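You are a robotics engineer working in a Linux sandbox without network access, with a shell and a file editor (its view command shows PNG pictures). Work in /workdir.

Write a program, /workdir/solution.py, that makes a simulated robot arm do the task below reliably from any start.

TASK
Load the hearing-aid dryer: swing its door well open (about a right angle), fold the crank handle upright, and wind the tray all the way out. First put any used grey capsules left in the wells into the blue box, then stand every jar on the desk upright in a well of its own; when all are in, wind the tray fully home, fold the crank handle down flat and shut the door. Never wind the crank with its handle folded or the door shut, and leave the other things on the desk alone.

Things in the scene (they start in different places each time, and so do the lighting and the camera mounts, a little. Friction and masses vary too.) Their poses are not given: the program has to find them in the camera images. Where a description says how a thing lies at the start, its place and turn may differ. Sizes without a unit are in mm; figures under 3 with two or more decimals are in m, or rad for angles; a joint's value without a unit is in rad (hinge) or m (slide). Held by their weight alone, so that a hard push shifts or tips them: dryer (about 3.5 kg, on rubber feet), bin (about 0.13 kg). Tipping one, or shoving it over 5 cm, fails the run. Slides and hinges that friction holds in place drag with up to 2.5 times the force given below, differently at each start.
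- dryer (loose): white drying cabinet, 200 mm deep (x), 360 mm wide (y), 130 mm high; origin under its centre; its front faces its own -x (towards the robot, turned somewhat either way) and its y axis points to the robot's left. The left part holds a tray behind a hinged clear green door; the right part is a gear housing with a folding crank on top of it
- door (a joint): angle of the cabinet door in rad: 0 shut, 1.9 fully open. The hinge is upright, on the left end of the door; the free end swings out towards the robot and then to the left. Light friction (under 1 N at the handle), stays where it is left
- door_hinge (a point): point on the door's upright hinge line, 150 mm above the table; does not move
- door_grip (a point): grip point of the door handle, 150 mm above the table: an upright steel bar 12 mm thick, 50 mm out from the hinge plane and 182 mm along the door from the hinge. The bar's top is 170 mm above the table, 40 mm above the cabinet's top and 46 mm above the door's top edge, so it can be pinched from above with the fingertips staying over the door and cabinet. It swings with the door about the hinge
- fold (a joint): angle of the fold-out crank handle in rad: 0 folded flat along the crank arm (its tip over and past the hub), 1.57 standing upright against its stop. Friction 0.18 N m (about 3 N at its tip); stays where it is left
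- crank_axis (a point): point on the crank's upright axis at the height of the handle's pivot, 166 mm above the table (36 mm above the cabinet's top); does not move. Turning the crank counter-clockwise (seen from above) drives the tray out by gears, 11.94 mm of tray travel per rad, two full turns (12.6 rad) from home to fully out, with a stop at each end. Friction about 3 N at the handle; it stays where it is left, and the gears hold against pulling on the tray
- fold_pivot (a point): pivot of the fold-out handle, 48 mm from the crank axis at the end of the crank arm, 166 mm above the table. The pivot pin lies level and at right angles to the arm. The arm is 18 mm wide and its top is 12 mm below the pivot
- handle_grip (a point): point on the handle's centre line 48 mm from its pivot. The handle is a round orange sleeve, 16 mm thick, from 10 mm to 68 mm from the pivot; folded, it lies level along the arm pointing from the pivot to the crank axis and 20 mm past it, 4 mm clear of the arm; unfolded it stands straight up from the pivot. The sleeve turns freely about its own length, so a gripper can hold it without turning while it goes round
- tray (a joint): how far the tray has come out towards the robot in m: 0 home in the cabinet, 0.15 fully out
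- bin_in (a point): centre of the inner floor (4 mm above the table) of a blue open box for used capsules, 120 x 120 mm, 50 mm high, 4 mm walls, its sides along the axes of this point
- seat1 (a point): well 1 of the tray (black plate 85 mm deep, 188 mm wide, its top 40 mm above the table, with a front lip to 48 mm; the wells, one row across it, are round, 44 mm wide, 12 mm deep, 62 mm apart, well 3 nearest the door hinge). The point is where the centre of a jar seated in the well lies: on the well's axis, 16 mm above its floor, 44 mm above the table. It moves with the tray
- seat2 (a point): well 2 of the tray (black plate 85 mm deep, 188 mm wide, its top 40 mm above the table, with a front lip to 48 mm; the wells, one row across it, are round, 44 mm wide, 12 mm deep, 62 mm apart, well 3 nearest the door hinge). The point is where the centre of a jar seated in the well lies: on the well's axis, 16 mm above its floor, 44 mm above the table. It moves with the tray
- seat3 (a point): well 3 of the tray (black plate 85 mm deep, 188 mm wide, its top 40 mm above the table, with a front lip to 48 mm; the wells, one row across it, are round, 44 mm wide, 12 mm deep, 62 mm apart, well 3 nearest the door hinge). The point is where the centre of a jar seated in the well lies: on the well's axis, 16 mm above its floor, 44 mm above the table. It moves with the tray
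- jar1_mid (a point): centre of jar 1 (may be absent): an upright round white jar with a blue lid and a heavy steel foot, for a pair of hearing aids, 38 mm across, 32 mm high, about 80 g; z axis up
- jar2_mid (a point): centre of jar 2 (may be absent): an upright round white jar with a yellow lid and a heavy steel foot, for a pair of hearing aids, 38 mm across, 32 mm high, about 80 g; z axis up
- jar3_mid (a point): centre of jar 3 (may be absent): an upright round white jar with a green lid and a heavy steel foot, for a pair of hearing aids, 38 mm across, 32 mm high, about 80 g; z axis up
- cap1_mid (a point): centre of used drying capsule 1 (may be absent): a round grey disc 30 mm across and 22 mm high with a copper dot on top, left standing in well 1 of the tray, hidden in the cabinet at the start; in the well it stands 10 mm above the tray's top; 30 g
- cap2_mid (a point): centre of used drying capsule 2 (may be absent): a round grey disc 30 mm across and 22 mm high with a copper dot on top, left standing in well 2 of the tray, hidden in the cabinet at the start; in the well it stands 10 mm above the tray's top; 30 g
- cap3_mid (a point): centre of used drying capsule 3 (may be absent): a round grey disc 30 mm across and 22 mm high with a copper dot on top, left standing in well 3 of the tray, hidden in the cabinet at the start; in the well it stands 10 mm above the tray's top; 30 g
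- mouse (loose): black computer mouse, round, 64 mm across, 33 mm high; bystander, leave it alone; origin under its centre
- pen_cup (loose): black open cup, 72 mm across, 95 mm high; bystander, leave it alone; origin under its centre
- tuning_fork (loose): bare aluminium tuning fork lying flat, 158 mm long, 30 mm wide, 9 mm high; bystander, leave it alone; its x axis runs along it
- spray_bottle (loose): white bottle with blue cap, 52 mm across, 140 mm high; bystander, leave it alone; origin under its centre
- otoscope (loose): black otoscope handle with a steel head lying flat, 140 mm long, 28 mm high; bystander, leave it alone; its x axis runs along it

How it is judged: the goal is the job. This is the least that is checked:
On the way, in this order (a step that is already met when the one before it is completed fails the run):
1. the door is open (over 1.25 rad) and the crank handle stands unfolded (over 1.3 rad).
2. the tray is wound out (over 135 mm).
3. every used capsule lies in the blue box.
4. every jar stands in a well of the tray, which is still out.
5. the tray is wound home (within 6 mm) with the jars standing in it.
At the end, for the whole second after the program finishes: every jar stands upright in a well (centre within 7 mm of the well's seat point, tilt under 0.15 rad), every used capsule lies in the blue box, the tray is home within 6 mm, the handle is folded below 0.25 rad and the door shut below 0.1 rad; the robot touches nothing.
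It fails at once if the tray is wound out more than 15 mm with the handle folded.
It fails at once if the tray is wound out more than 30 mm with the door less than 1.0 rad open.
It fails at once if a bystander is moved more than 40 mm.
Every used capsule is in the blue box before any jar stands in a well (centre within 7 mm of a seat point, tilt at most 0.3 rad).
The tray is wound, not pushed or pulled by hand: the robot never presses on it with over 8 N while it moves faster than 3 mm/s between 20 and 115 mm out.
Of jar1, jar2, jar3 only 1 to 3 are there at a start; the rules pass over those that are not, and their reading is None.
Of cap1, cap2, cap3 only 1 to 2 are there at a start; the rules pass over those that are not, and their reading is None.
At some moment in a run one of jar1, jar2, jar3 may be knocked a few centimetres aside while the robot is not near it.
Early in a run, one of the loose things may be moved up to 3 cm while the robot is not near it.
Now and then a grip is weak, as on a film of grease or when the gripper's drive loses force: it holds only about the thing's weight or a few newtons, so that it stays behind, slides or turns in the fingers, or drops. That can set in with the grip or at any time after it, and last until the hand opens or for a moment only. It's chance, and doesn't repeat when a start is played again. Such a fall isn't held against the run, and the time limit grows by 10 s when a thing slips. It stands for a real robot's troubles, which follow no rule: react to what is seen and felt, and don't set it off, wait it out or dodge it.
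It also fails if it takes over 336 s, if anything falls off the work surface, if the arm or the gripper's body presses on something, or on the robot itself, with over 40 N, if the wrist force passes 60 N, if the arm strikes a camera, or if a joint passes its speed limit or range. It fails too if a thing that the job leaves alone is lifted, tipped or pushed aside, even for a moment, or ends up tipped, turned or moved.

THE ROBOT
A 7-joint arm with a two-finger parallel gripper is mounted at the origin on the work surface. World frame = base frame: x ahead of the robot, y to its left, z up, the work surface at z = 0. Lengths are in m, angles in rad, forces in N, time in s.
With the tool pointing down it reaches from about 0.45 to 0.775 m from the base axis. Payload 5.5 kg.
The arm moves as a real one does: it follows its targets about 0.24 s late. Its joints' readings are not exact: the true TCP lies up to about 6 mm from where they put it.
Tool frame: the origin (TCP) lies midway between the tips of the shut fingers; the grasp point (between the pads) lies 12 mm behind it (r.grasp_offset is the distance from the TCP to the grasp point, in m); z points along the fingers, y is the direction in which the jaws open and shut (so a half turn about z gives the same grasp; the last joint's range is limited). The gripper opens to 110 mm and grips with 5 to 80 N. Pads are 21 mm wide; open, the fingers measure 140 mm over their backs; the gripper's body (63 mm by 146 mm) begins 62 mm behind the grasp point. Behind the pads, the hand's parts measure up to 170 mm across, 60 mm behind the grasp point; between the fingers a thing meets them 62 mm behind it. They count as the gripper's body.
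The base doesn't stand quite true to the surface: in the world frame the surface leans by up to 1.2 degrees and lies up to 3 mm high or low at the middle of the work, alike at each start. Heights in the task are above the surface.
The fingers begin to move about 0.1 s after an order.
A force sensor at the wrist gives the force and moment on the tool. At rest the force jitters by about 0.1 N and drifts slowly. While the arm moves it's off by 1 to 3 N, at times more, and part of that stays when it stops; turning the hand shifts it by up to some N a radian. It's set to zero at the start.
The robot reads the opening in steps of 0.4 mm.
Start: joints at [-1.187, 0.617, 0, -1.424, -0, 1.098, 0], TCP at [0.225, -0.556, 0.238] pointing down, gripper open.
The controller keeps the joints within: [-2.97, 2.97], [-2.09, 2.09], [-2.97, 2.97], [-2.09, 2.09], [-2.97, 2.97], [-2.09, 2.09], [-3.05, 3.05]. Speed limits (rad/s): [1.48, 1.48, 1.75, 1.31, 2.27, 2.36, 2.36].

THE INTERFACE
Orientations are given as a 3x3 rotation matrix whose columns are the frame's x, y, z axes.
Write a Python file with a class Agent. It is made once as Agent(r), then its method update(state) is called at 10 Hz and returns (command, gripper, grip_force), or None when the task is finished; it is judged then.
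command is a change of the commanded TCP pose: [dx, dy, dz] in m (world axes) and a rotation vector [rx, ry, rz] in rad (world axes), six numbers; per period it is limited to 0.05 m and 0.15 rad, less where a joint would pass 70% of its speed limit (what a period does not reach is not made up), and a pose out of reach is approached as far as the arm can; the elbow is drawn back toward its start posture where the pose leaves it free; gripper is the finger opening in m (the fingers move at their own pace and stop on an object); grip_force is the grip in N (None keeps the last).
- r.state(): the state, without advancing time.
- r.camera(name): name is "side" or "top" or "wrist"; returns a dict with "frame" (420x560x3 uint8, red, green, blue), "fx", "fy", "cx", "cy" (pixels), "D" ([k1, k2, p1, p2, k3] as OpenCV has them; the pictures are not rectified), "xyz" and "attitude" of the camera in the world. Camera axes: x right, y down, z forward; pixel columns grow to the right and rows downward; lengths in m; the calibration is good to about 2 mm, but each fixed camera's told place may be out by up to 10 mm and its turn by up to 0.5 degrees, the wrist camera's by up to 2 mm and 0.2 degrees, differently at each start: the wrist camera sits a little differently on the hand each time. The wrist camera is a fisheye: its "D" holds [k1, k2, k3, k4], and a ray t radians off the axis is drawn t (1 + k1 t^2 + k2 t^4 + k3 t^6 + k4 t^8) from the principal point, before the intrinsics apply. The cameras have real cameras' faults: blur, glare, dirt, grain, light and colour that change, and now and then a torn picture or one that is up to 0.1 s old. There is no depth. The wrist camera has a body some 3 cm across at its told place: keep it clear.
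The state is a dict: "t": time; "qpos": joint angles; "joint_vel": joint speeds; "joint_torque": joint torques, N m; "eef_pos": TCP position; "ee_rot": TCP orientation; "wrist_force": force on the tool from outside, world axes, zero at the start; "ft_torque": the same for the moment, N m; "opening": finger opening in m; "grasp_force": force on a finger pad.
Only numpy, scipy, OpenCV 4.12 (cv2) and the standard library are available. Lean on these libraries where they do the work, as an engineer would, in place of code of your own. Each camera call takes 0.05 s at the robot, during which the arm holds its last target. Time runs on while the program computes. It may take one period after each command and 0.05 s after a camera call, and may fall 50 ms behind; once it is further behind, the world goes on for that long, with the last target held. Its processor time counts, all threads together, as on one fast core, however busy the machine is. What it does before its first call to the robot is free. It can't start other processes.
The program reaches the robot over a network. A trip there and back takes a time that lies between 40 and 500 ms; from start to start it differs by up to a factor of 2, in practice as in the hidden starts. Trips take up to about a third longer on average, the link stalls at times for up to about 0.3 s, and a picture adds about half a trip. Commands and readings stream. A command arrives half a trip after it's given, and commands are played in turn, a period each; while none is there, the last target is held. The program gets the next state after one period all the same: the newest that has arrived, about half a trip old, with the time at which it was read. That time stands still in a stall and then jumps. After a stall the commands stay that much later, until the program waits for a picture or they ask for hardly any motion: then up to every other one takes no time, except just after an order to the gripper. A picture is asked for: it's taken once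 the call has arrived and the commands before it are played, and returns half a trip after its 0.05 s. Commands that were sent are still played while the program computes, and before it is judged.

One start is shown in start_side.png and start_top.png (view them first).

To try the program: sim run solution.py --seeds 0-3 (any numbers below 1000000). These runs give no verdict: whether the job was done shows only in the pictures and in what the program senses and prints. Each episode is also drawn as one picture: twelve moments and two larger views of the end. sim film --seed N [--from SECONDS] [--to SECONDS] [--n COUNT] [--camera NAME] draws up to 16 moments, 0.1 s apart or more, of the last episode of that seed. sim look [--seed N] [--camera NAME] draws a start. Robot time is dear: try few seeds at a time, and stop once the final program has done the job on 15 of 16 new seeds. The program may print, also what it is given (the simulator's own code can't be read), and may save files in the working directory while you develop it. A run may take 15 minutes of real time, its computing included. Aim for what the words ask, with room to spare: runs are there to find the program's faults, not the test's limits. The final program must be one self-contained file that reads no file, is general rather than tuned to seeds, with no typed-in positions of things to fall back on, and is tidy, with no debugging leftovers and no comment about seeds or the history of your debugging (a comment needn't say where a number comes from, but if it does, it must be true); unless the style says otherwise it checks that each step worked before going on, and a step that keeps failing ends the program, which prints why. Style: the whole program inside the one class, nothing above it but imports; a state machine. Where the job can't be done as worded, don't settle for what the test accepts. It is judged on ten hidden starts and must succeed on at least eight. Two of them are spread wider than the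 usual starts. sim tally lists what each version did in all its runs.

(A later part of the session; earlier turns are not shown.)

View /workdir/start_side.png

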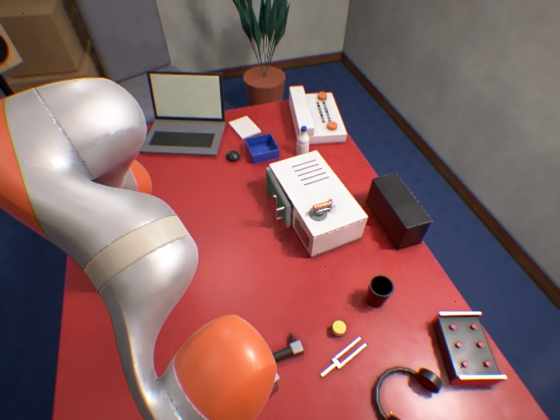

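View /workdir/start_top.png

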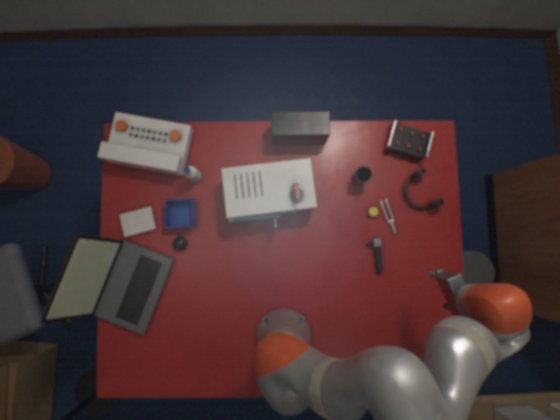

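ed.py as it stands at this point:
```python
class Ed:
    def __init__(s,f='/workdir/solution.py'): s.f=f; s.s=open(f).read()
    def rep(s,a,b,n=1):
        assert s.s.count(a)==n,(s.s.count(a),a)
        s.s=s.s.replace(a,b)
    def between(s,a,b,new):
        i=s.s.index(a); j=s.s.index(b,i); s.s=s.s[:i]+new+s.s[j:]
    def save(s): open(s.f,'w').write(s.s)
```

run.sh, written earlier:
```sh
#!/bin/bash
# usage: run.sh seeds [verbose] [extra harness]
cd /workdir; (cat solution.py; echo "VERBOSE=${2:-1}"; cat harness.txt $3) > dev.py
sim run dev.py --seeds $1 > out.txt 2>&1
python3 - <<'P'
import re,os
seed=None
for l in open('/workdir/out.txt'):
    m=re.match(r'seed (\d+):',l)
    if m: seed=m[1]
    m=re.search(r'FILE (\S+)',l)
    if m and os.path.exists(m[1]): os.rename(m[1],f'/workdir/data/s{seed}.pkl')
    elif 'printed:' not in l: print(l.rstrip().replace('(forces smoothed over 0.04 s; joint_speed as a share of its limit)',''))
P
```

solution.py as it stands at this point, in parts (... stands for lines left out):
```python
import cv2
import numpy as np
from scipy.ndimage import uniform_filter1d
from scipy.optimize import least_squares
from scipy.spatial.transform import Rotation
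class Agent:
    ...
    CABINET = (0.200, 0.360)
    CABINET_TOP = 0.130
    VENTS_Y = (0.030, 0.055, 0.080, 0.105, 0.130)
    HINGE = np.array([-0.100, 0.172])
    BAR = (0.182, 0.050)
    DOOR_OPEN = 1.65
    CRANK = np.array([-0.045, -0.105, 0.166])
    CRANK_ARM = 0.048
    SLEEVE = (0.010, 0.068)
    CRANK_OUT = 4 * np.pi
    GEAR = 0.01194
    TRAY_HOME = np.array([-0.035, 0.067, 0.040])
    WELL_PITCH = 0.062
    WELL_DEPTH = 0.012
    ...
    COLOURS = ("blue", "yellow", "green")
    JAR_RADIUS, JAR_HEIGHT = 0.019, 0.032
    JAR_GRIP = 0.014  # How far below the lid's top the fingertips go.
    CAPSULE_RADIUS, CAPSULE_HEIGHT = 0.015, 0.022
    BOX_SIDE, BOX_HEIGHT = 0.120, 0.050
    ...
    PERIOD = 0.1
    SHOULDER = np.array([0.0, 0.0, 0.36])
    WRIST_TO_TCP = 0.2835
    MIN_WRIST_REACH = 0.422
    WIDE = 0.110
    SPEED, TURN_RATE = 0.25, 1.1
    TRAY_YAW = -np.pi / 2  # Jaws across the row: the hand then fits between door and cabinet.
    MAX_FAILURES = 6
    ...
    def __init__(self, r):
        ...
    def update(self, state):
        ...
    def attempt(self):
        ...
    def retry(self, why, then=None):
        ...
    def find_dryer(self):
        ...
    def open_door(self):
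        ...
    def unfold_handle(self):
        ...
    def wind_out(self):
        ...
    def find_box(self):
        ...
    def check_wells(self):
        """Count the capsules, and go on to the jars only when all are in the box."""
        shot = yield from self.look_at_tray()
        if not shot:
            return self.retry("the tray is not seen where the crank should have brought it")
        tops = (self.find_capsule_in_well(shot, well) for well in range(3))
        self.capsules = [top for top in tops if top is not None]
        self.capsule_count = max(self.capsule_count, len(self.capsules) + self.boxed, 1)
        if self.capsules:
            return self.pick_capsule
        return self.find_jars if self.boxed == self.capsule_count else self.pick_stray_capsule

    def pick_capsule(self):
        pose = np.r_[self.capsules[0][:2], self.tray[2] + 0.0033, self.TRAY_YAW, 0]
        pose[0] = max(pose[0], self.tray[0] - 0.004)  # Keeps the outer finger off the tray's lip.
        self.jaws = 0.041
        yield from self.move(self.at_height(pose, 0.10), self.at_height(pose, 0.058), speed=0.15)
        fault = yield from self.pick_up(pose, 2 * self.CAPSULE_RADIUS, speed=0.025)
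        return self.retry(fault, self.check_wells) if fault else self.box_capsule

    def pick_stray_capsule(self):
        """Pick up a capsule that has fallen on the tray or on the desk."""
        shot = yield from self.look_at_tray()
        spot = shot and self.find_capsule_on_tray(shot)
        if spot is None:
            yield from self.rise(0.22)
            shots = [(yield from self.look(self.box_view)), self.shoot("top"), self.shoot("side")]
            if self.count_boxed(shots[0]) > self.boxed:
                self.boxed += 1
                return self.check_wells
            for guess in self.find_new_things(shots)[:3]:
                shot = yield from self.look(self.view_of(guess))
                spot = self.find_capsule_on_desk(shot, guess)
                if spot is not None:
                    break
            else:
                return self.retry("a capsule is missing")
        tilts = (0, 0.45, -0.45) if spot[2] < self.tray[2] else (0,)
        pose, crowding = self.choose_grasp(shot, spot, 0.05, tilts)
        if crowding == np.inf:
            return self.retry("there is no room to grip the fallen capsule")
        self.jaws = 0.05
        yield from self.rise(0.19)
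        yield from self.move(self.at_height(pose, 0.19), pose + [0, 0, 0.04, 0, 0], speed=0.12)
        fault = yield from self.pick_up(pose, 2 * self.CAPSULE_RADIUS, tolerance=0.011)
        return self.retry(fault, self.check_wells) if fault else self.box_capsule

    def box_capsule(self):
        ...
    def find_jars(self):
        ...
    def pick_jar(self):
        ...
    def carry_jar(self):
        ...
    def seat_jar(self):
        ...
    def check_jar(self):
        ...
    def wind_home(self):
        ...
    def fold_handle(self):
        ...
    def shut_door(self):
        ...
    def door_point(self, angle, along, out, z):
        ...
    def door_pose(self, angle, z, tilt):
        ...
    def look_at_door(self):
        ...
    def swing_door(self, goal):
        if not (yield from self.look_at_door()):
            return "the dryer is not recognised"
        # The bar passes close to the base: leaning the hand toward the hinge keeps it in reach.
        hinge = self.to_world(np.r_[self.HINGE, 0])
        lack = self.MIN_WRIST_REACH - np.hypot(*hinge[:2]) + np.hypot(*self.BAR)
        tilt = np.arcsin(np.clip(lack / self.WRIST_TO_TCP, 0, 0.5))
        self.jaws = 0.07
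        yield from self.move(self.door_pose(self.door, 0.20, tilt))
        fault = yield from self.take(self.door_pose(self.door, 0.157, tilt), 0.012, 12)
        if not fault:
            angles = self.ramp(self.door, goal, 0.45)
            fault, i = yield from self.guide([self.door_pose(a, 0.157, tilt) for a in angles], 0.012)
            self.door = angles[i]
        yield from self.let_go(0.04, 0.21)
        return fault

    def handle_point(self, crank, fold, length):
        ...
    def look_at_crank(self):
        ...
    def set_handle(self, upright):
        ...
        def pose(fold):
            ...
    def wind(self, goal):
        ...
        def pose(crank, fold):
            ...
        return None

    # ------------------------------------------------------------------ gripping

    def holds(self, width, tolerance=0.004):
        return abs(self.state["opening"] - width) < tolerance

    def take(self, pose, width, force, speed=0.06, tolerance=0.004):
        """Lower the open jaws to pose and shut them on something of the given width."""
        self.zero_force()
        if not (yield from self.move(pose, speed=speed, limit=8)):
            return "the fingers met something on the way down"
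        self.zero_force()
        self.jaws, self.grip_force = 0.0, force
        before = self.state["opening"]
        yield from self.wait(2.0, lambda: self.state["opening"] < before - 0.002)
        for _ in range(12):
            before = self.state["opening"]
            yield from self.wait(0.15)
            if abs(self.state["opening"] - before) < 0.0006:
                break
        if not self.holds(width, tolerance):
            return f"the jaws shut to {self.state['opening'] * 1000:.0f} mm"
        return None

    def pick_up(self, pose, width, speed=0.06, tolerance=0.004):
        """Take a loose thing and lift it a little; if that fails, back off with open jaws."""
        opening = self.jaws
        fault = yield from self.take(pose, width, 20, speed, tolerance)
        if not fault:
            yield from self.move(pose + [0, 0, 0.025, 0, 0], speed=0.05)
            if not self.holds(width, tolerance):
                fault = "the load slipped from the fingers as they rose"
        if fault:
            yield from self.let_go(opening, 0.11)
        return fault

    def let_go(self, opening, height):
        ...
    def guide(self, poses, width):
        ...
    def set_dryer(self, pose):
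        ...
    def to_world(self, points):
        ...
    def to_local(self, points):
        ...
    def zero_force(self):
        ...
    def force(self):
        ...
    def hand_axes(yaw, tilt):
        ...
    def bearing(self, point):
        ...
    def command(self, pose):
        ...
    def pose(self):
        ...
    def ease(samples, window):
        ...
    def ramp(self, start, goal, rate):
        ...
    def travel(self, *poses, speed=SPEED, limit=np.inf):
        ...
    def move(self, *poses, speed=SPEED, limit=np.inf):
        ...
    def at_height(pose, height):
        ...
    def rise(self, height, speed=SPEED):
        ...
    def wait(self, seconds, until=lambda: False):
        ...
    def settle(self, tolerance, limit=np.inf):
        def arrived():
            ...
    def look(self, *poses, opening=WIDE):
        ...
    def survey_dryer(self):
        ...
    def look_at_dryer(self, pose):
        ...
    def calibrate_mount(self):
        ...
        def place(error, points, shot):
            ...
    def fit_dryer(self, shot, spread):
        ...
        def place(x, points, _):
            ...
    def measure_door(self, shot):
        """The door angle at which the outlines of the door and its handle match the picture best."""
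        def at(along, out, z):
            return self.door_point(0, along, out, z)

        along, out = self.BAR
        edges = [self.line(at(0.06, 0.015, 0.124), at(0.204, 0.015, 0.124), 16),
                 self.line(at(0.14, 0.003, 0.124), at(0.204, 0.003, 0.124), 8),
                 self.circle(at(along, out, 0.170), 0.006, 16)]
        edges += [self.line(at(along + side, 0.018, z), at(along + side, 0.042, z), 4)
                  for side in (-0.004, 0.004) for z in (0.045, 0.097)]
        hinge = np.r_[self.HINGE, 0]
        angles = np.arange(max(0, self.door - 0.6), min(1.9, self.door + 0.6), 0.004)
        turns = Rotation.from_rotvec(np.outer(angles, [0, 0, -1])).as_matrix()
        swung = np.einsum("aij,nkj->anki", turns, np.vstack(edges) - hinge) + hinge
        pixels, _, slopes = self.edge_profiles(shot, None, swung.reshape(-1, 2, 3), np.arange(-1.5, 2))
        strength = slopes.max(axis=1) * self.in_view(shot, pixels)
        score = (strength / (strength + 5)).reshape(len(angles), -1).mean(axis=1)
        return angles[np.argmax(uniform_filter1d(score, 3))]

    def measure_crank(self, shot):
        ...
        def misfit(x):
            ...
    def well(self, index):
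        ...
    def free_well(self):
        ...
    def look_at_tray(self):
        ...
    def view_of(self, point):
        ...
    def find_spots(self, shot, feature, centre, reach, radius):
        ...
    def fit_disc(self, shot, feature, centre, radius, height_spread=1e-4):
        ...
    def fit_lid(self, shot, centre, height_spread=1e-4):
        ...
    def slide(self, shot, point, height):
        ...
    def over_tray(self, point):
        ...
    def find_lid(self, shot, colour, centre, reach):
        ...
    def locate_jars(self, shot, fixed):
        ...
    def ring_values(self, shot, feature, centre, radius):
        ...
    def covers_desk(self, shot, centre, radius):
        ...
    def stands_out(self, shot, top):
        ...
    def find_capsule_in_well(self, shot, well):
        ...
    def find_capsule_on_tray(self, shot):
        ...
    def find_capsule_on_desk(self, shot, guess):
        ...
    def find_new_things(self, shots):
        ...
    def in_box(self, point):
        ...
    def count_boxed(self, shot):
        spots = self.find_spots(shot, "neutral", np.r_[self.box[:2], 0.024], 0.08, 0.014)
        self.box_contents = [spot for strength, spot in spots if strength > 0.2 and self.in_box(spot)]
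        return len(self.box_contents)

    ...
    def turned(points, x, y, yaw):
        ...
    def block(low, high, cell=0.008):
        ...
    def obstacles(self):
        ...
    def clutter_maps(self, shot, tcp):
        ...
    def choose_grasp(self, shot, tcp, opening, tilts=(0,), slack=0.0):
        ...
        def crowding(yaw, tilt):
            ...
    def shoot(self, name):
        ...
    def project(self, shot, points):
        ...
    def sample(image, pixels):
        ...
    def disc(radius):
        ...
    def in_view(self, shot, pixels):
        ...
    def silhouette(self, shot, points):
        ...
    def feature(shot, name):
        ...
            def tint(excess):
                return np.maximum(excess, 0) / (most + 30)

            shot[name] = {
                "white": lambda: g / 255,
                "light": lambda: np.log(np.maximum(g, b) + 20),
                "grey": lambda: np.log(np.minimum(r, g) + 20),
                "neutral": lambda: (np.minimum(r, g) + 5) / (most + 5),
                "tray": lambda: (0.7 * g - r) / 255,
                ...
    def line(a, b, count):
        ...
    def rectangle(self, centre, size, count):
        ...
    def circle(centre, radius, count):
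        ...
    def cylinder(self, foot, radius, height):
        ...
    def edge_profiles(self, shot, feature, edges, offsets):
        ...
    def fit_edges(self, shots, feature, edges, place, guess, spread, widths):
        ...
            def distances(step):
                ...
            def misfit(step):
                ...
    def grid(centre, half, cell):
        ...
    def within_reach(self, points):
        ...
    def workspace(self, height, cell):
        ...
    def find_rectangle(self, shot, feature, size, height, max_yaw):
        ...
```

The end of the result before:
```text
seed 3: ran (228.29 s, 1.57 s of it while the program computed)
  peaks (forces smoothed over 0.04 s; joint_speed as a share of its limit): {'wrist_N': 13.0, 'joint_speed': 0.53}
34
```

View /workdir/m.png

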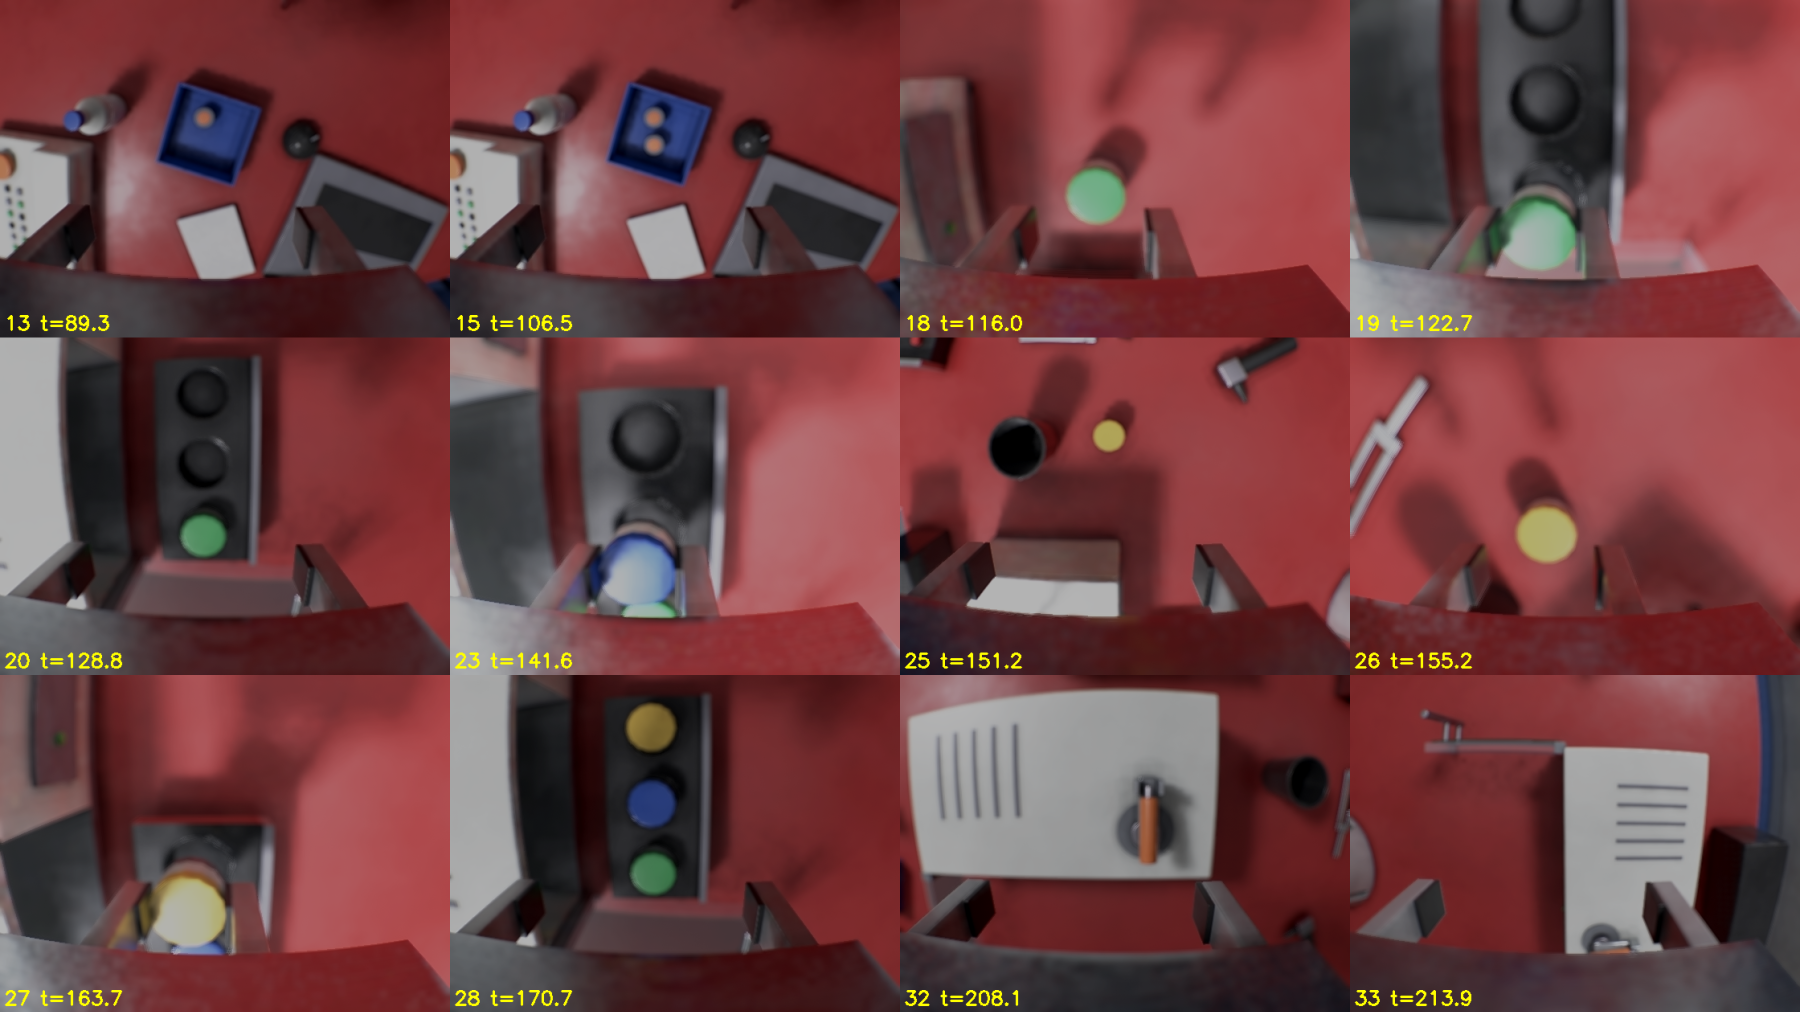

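```bash
cd /workdir; python3 - <<'E'
from ed import Ed
e=Ed()
e.between("        self.jaws, self.grip_force = 0.0, force","        if not self.holds(width, tolerance):\n            return f",'''        opening, self.grip_force = self.jaws, force
        yield from self.shut_jaws()
        if self.holds(width, tolerance) and self.grip_is_weak():
            print(f"{self.state['t']:.0f} s, {self.step.__name__}: the grip feels weak; gripping again.")
            yield from self.let_go(opening, 0)
            yield from self.shut_jaws()
''')
e.rep('''    def take(self''','''    def grip_is_weak(self):
        return self.state["grasp_force"] < 0.5 * self.grip_force

    def shut_jaws(self):
        """Shut the jaws and wait until they have stopped."""
        self.jaws = 0.0
        before = self.state["opening"]
        yield from self.wait(2.0, lambda: self.state["opening"] < before - 0.002)
        for _ in range(12):
            before = self.state["opening"]
            yield from self.wait(0.15)
            if abs(self.state["opening"] - before) < 0.0006:
                break

    def take(self''')
e.rep('''                fault = "the load slipped from the fingers as they rose"
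''','''                fault = "the load slipped from the fingers as they rose"
            elif self.grip_is_weak():
                fault = "the grip grew weak"
                yield from self.move(pose + [0, 0, 0.001, 0, 0], speed=0.05, limit=5)
''')
e.rep('''spots = self.find_spots(shot, "neutral", np.r_[self.box[:2], 0.024], 0.08, 0.014)''','''spots = self.find_spots(shot, "not blue", np.r_[self.box[:2], 0.024], 0.08, 0.014)''')
e.rep("if strength > 0.2 and self.in_box(spot)","if strength > 0.3 and self.in_box(spot)")
e.rep('''                "tray": lambda''','''                "not blue": lambda: np.log((r + 20) / (b + 20)),
                "tray": lambda''')
e.rep("0.157, tilt), 0.012, 12)","0.157, tilt), 0.012, 8)")
e.rep('''        yield from self.let_go(0.04, 0.21)
        return fault
''','''        yield from self.let_go(0.04, 0.20)
        self.door = self.measure_door((yield from self.look(self.door_pose(self.door, 0.28, 0))))
        if abs(self.door - goal) > 0.07:
            return fault or f"the door stays at {self.door:.2f} rad"
        return None
''')
e.rep('''        return angles[np.argmax(uniform_filter1d(score, 3))]''','''        self.dbg = angles, score
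        # Where glare hides the door, the angle at which it was last felt wins.
        return angles[np.argmax(uniform_filter1d(score, 3) - 0.3 * np.clip(abs(angles - self.door), 0, 0.25))]''')
e.save()
e=Ed('harness.txt'); e.rep("'->',a); return a","'->',round(a,3),'score %.2f other %.2f'%(s.dbg[1].max(),s.dbg[1][abs(s.dbg[0]-a)>.08].max())); return a"); e.save()
E
cat > summ.py <<'E'
import cv2,numpy as np,pickle,sys,glob,os
rows=[]
for sd in sys.argv[1:]:
    sh=pickle.load(open(f'data/s{sd}.pkl','rb'))[0]
    def last(*st):
        l=[c for c in sh if c['step'] in st and c['name']=='wrist']
        return l[-1]['frame'][:335,:,::-1].copy() if l else np.zeros((335,560,3),'u1')
    f=cv2.imread(max(glob.glob(f'pics/film_*_{sd}.png'),key=os.path.getmtime))
    ims=[last('box_capsule','pick_stray_capsule')[:,100:440],last('check_jar')[:,130:400],cv2.resize(f[675:1035,:600],(558,335)),f[740:1075,690:1130]]
    r=np.hstack(ims); cv2.putText(r,sd,(5,30),0,1,(0,255,255),2); rows.append(r)
cv2.imwrite('m.png',np.vstack(rows))
E
./run.sh 0,7,8,9 > o.txt; grep -v '^ *\[' o.txt; grep -E '^seed|door |grasp|guarded False' o.txt; python3 summ.py 0 7 8 9
```

View /workdir/m.png

```text
seed 0: ran (145.98 s, 3.54 s of it while the program computed)
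  peaks : {'wrist_N': 13.12, 'joint_speed': 0.61}
    96 s, pick_jar: the blue jar is not where it seemed to be; trying again.
    107 s, pick_jar: the blue jar has moved; trying again.
    110 s, pick_jar: the blue jar is not where it seemed to be; trying again.
    120 s, pick_jar: the blue jar is not where it seemed to be; trying again.
    133 s, pick_jar: the blue jar is not where it seemed to be; trying again.
    Giving up, pick_jar keeps failing: the blue jar is not where it seemed to be.
seed 7: ran (216.07 s, 1.85 s of it while the program computed)
  peaks : {'wrist_N': 18.79, 'joint_speed': 0.64}
    138 s, pick_jar: the load slipped from the fingers as they rose; trying again.
    Done
seed 8: ran (128.87 s, 1.81 s of it while the program computed)
  peaks : {'wrist_N': 20.52, 'joint_speed': 0.61}
    110 s, seat_jar: the green jar met the rim of its well; trying again.
    113 s, seat_jar: the green jar met the rim of its well; trying again.
    116 s, seat_jar: the green jar met the rim of its well; trying again.
    120 s, seat_jar: the green jar met the rim of its well; trying again.
    124 s, seat_jar: the green jar met the rim of its well; trying again.
    Giving up, seat_jar keeps failing: the green jar met the rim of its well.
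seed 9: ran (215.99 s, 1.95 s of it while the program computed)
  peaks : {'wrist_N': 17.29, 'joint_speed': 0.55}
    118 s, seat_jar: the yellow jar met the rim of its well; trying again.
    121 s, seat_jar: the yellow jar met the rim of its well; trying again.
    125 s, seat_jar: the yellow jar met the rim of its well; trying again.
    128 s, seat_jar: the yellow jar met the rim of its well; trying again.
    132 s, seat_jar: the yellow jar met the rim of its well; trying again.
    Done
seed 0 drawn, picture: /workdir/pics/film_15_0.png
seed 7 drawn, picture: /workdir/pics/film_15_7.png
seed 8 drawn, picture: /workdir/pics/film_15_8.png
seed 9 drawn, picture: /workdir/pics/film_15_9.png
4 run
seed 0: ran (145.98 s, 3.54 s of it while the program computed)
       [3] 13.6 door 0.0 -> 0.0 score 0.87 other 0.54
       [4] 25.2 door 1.65 -> 1.642 score 0.82 other 0.47
       [11] 66.5 grasp (array([-0.0764,  0.3389,  0.028 , -0.5236,  0.    ]), np.float32(0.098183244))
       [19] 104.3 grasp (array([-0.1066,  0.29  ,  0.018 , -1.1781,  0.    ]), np.float64(0.42073494167198683))
seed 7: ran (216.07 s, 1.85 s of it while the program computed)
       [3] 12.1 door 0.0 -> 0.088 score 0.81 other 0.59
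       [4] 24.5 door 1.65 -> 1.638 score 0.89 other 0.53
       [11] 64.2 grasp (array([-0.2134,  0.4062,  0.028 , -1.5708,  0.    ]), np.float32(0.0))
       [16] 90.6 grasp (array([-0.1925, -0.1217,  0.018 , -1.5708,  0.    ]), np.float32(0.0))
       [18] 103.8 guarded False [-0.1841  0.1327  0.0494] [-3.8 -1.1 15.3] peak 4.9
       [20] 110.9 grasp (array([-0.201 , -0.3315,  0.018 , -1.5708,  0.    ]), np.float32(0.0))
       [22] 124.7 guarded False [-0.185   0.069   0.0493] [-3.9 -0.8 16. ] peak 15.4
       [24] 130.8 grasp (array([-0.045 , -0.3149,  0.018 , -1.5708,  0.    ]), np.float32(0.0))
       [26] 140.6 grasp (array([-0.0453, -0.3151,  0.018 , -1.5708,  0.    ]), np.float32(0.0))
       [28] 154.7 guarded False [-0.1836  0.0087  0.0483] [-3.6 -0.9 16.9] peak 14.0
       [34] 200.7 door 1.638 -> 1.626 score 0.87 other 0.55
       [35] 214.7 door -0.0 -> 0.0 score 0.79 other 0.43
seed 8: ran (128.87 s, 1.81 s of it while the program computed)
       [3] 14.0 door 0.0 -> 0.052 score 0.83 other 0.53
       [4] 26.0 door 1.65 -> 1.63 score 0.88 other 0.52
       [11] 66.9 grasp (array([-0.0782,  0.3224,  0.028 , -1.9635,  0.    ]), np.float32(0.0))
       [16] 96.5 grasp (array([-0.2126, -0.4271,  0.018 , -1.5708,  0.    ]), np.float32(0.0))
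       [18] 108.8 guarded False [-0.1845  0.1307  0.0653] [-2.1 -6.6 12.6] peak 9.9
       [19] 111.8 guarded False [-0.1845  0.1349  0.0654] [-2.9 -3.7 16. ] peak 6.6
       [20] 115.2 guarded False [-0.1847  0.1282  0.0637] [-0.8 -7.9 10.4] peak 4.9
       [21] 118.9 guarded False [-0.1805  0.1314  0.0601] [-4.5 -4.5  8.3] peak 9.0
       [22] 122.5 guarded False [-0.1885  0.1309  0.0606] [ 0.  -4.2  8.4] peak 3.3
       [23] 126.2 guarded False [-0.1854  0.1308  0.0589] [ 1.4 -4.7  6.5] peak 5.7
seed 9: ran (215.99 s, 1.95 s of it while the program computed)
       [3] 13.6 door 0.0 -> 0.108 score 0.85 other 0.55
       [4] 25.2 door 1.65 -> 1.638 score 0.86 other 0.53
       [11] 64.4 grasp (array([-0.1891,  0.3539,  0.028 , -1.309 ,  0.    ]), np.float32(0.0))
       [17] 104.9 grasp (array([-0.3447, -0.1604,  0.018 , -1.5708,  0.    ]), np.float32(0.0))
       [19] 116.4 guarded False [-0.1832  0.1276  0.0583] [-2.8  4.8 10.6] peak 4.1
       [20] 119.9 guarded False [-0.1833  0.1305  0.0572] [-4.9 -3.3 13.4] peak 10.8
       [21] 123.4 guarded False [-0.183   0.1253  0.0587] [0.3 6.9 8.9] peak 10.0
       [22] 127.1 guarded False [-0.1804  0.1269  0.0575] [-6.4  1.3 16.7] peak 11.5
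       [23] 130.9 guarded False [-0.1862  0.1264  0.0575] [1.4 5.5 6.3] peak 4.0
       [24] 135.3 guarded False [-0.1858  0.1293  0.0547] [-3.8  6.9 10. ] peak 5.5
       [26] 141.7 grasp (array([-0.163 , -0.4173,  0.018 , -1.5708,  0.    ]), np.float32(0.0))
       [35] 201.1 door 1.638 -> 1.646 score 0.82 other 0.50
       [36] 214.6 door -0.0 -> 0.0 score 0.82 other 0.46
seed 0 drawn, picture: /workdir/pics/film_15_0.png
seed 7 drawn, picture: /workdir/pics/film_15_7.png
seed 8 drawn, picture: /workdir/pics/film_15_8.png
seed 9 drawn, picture: /workdir/pics/film_15_9.png
```

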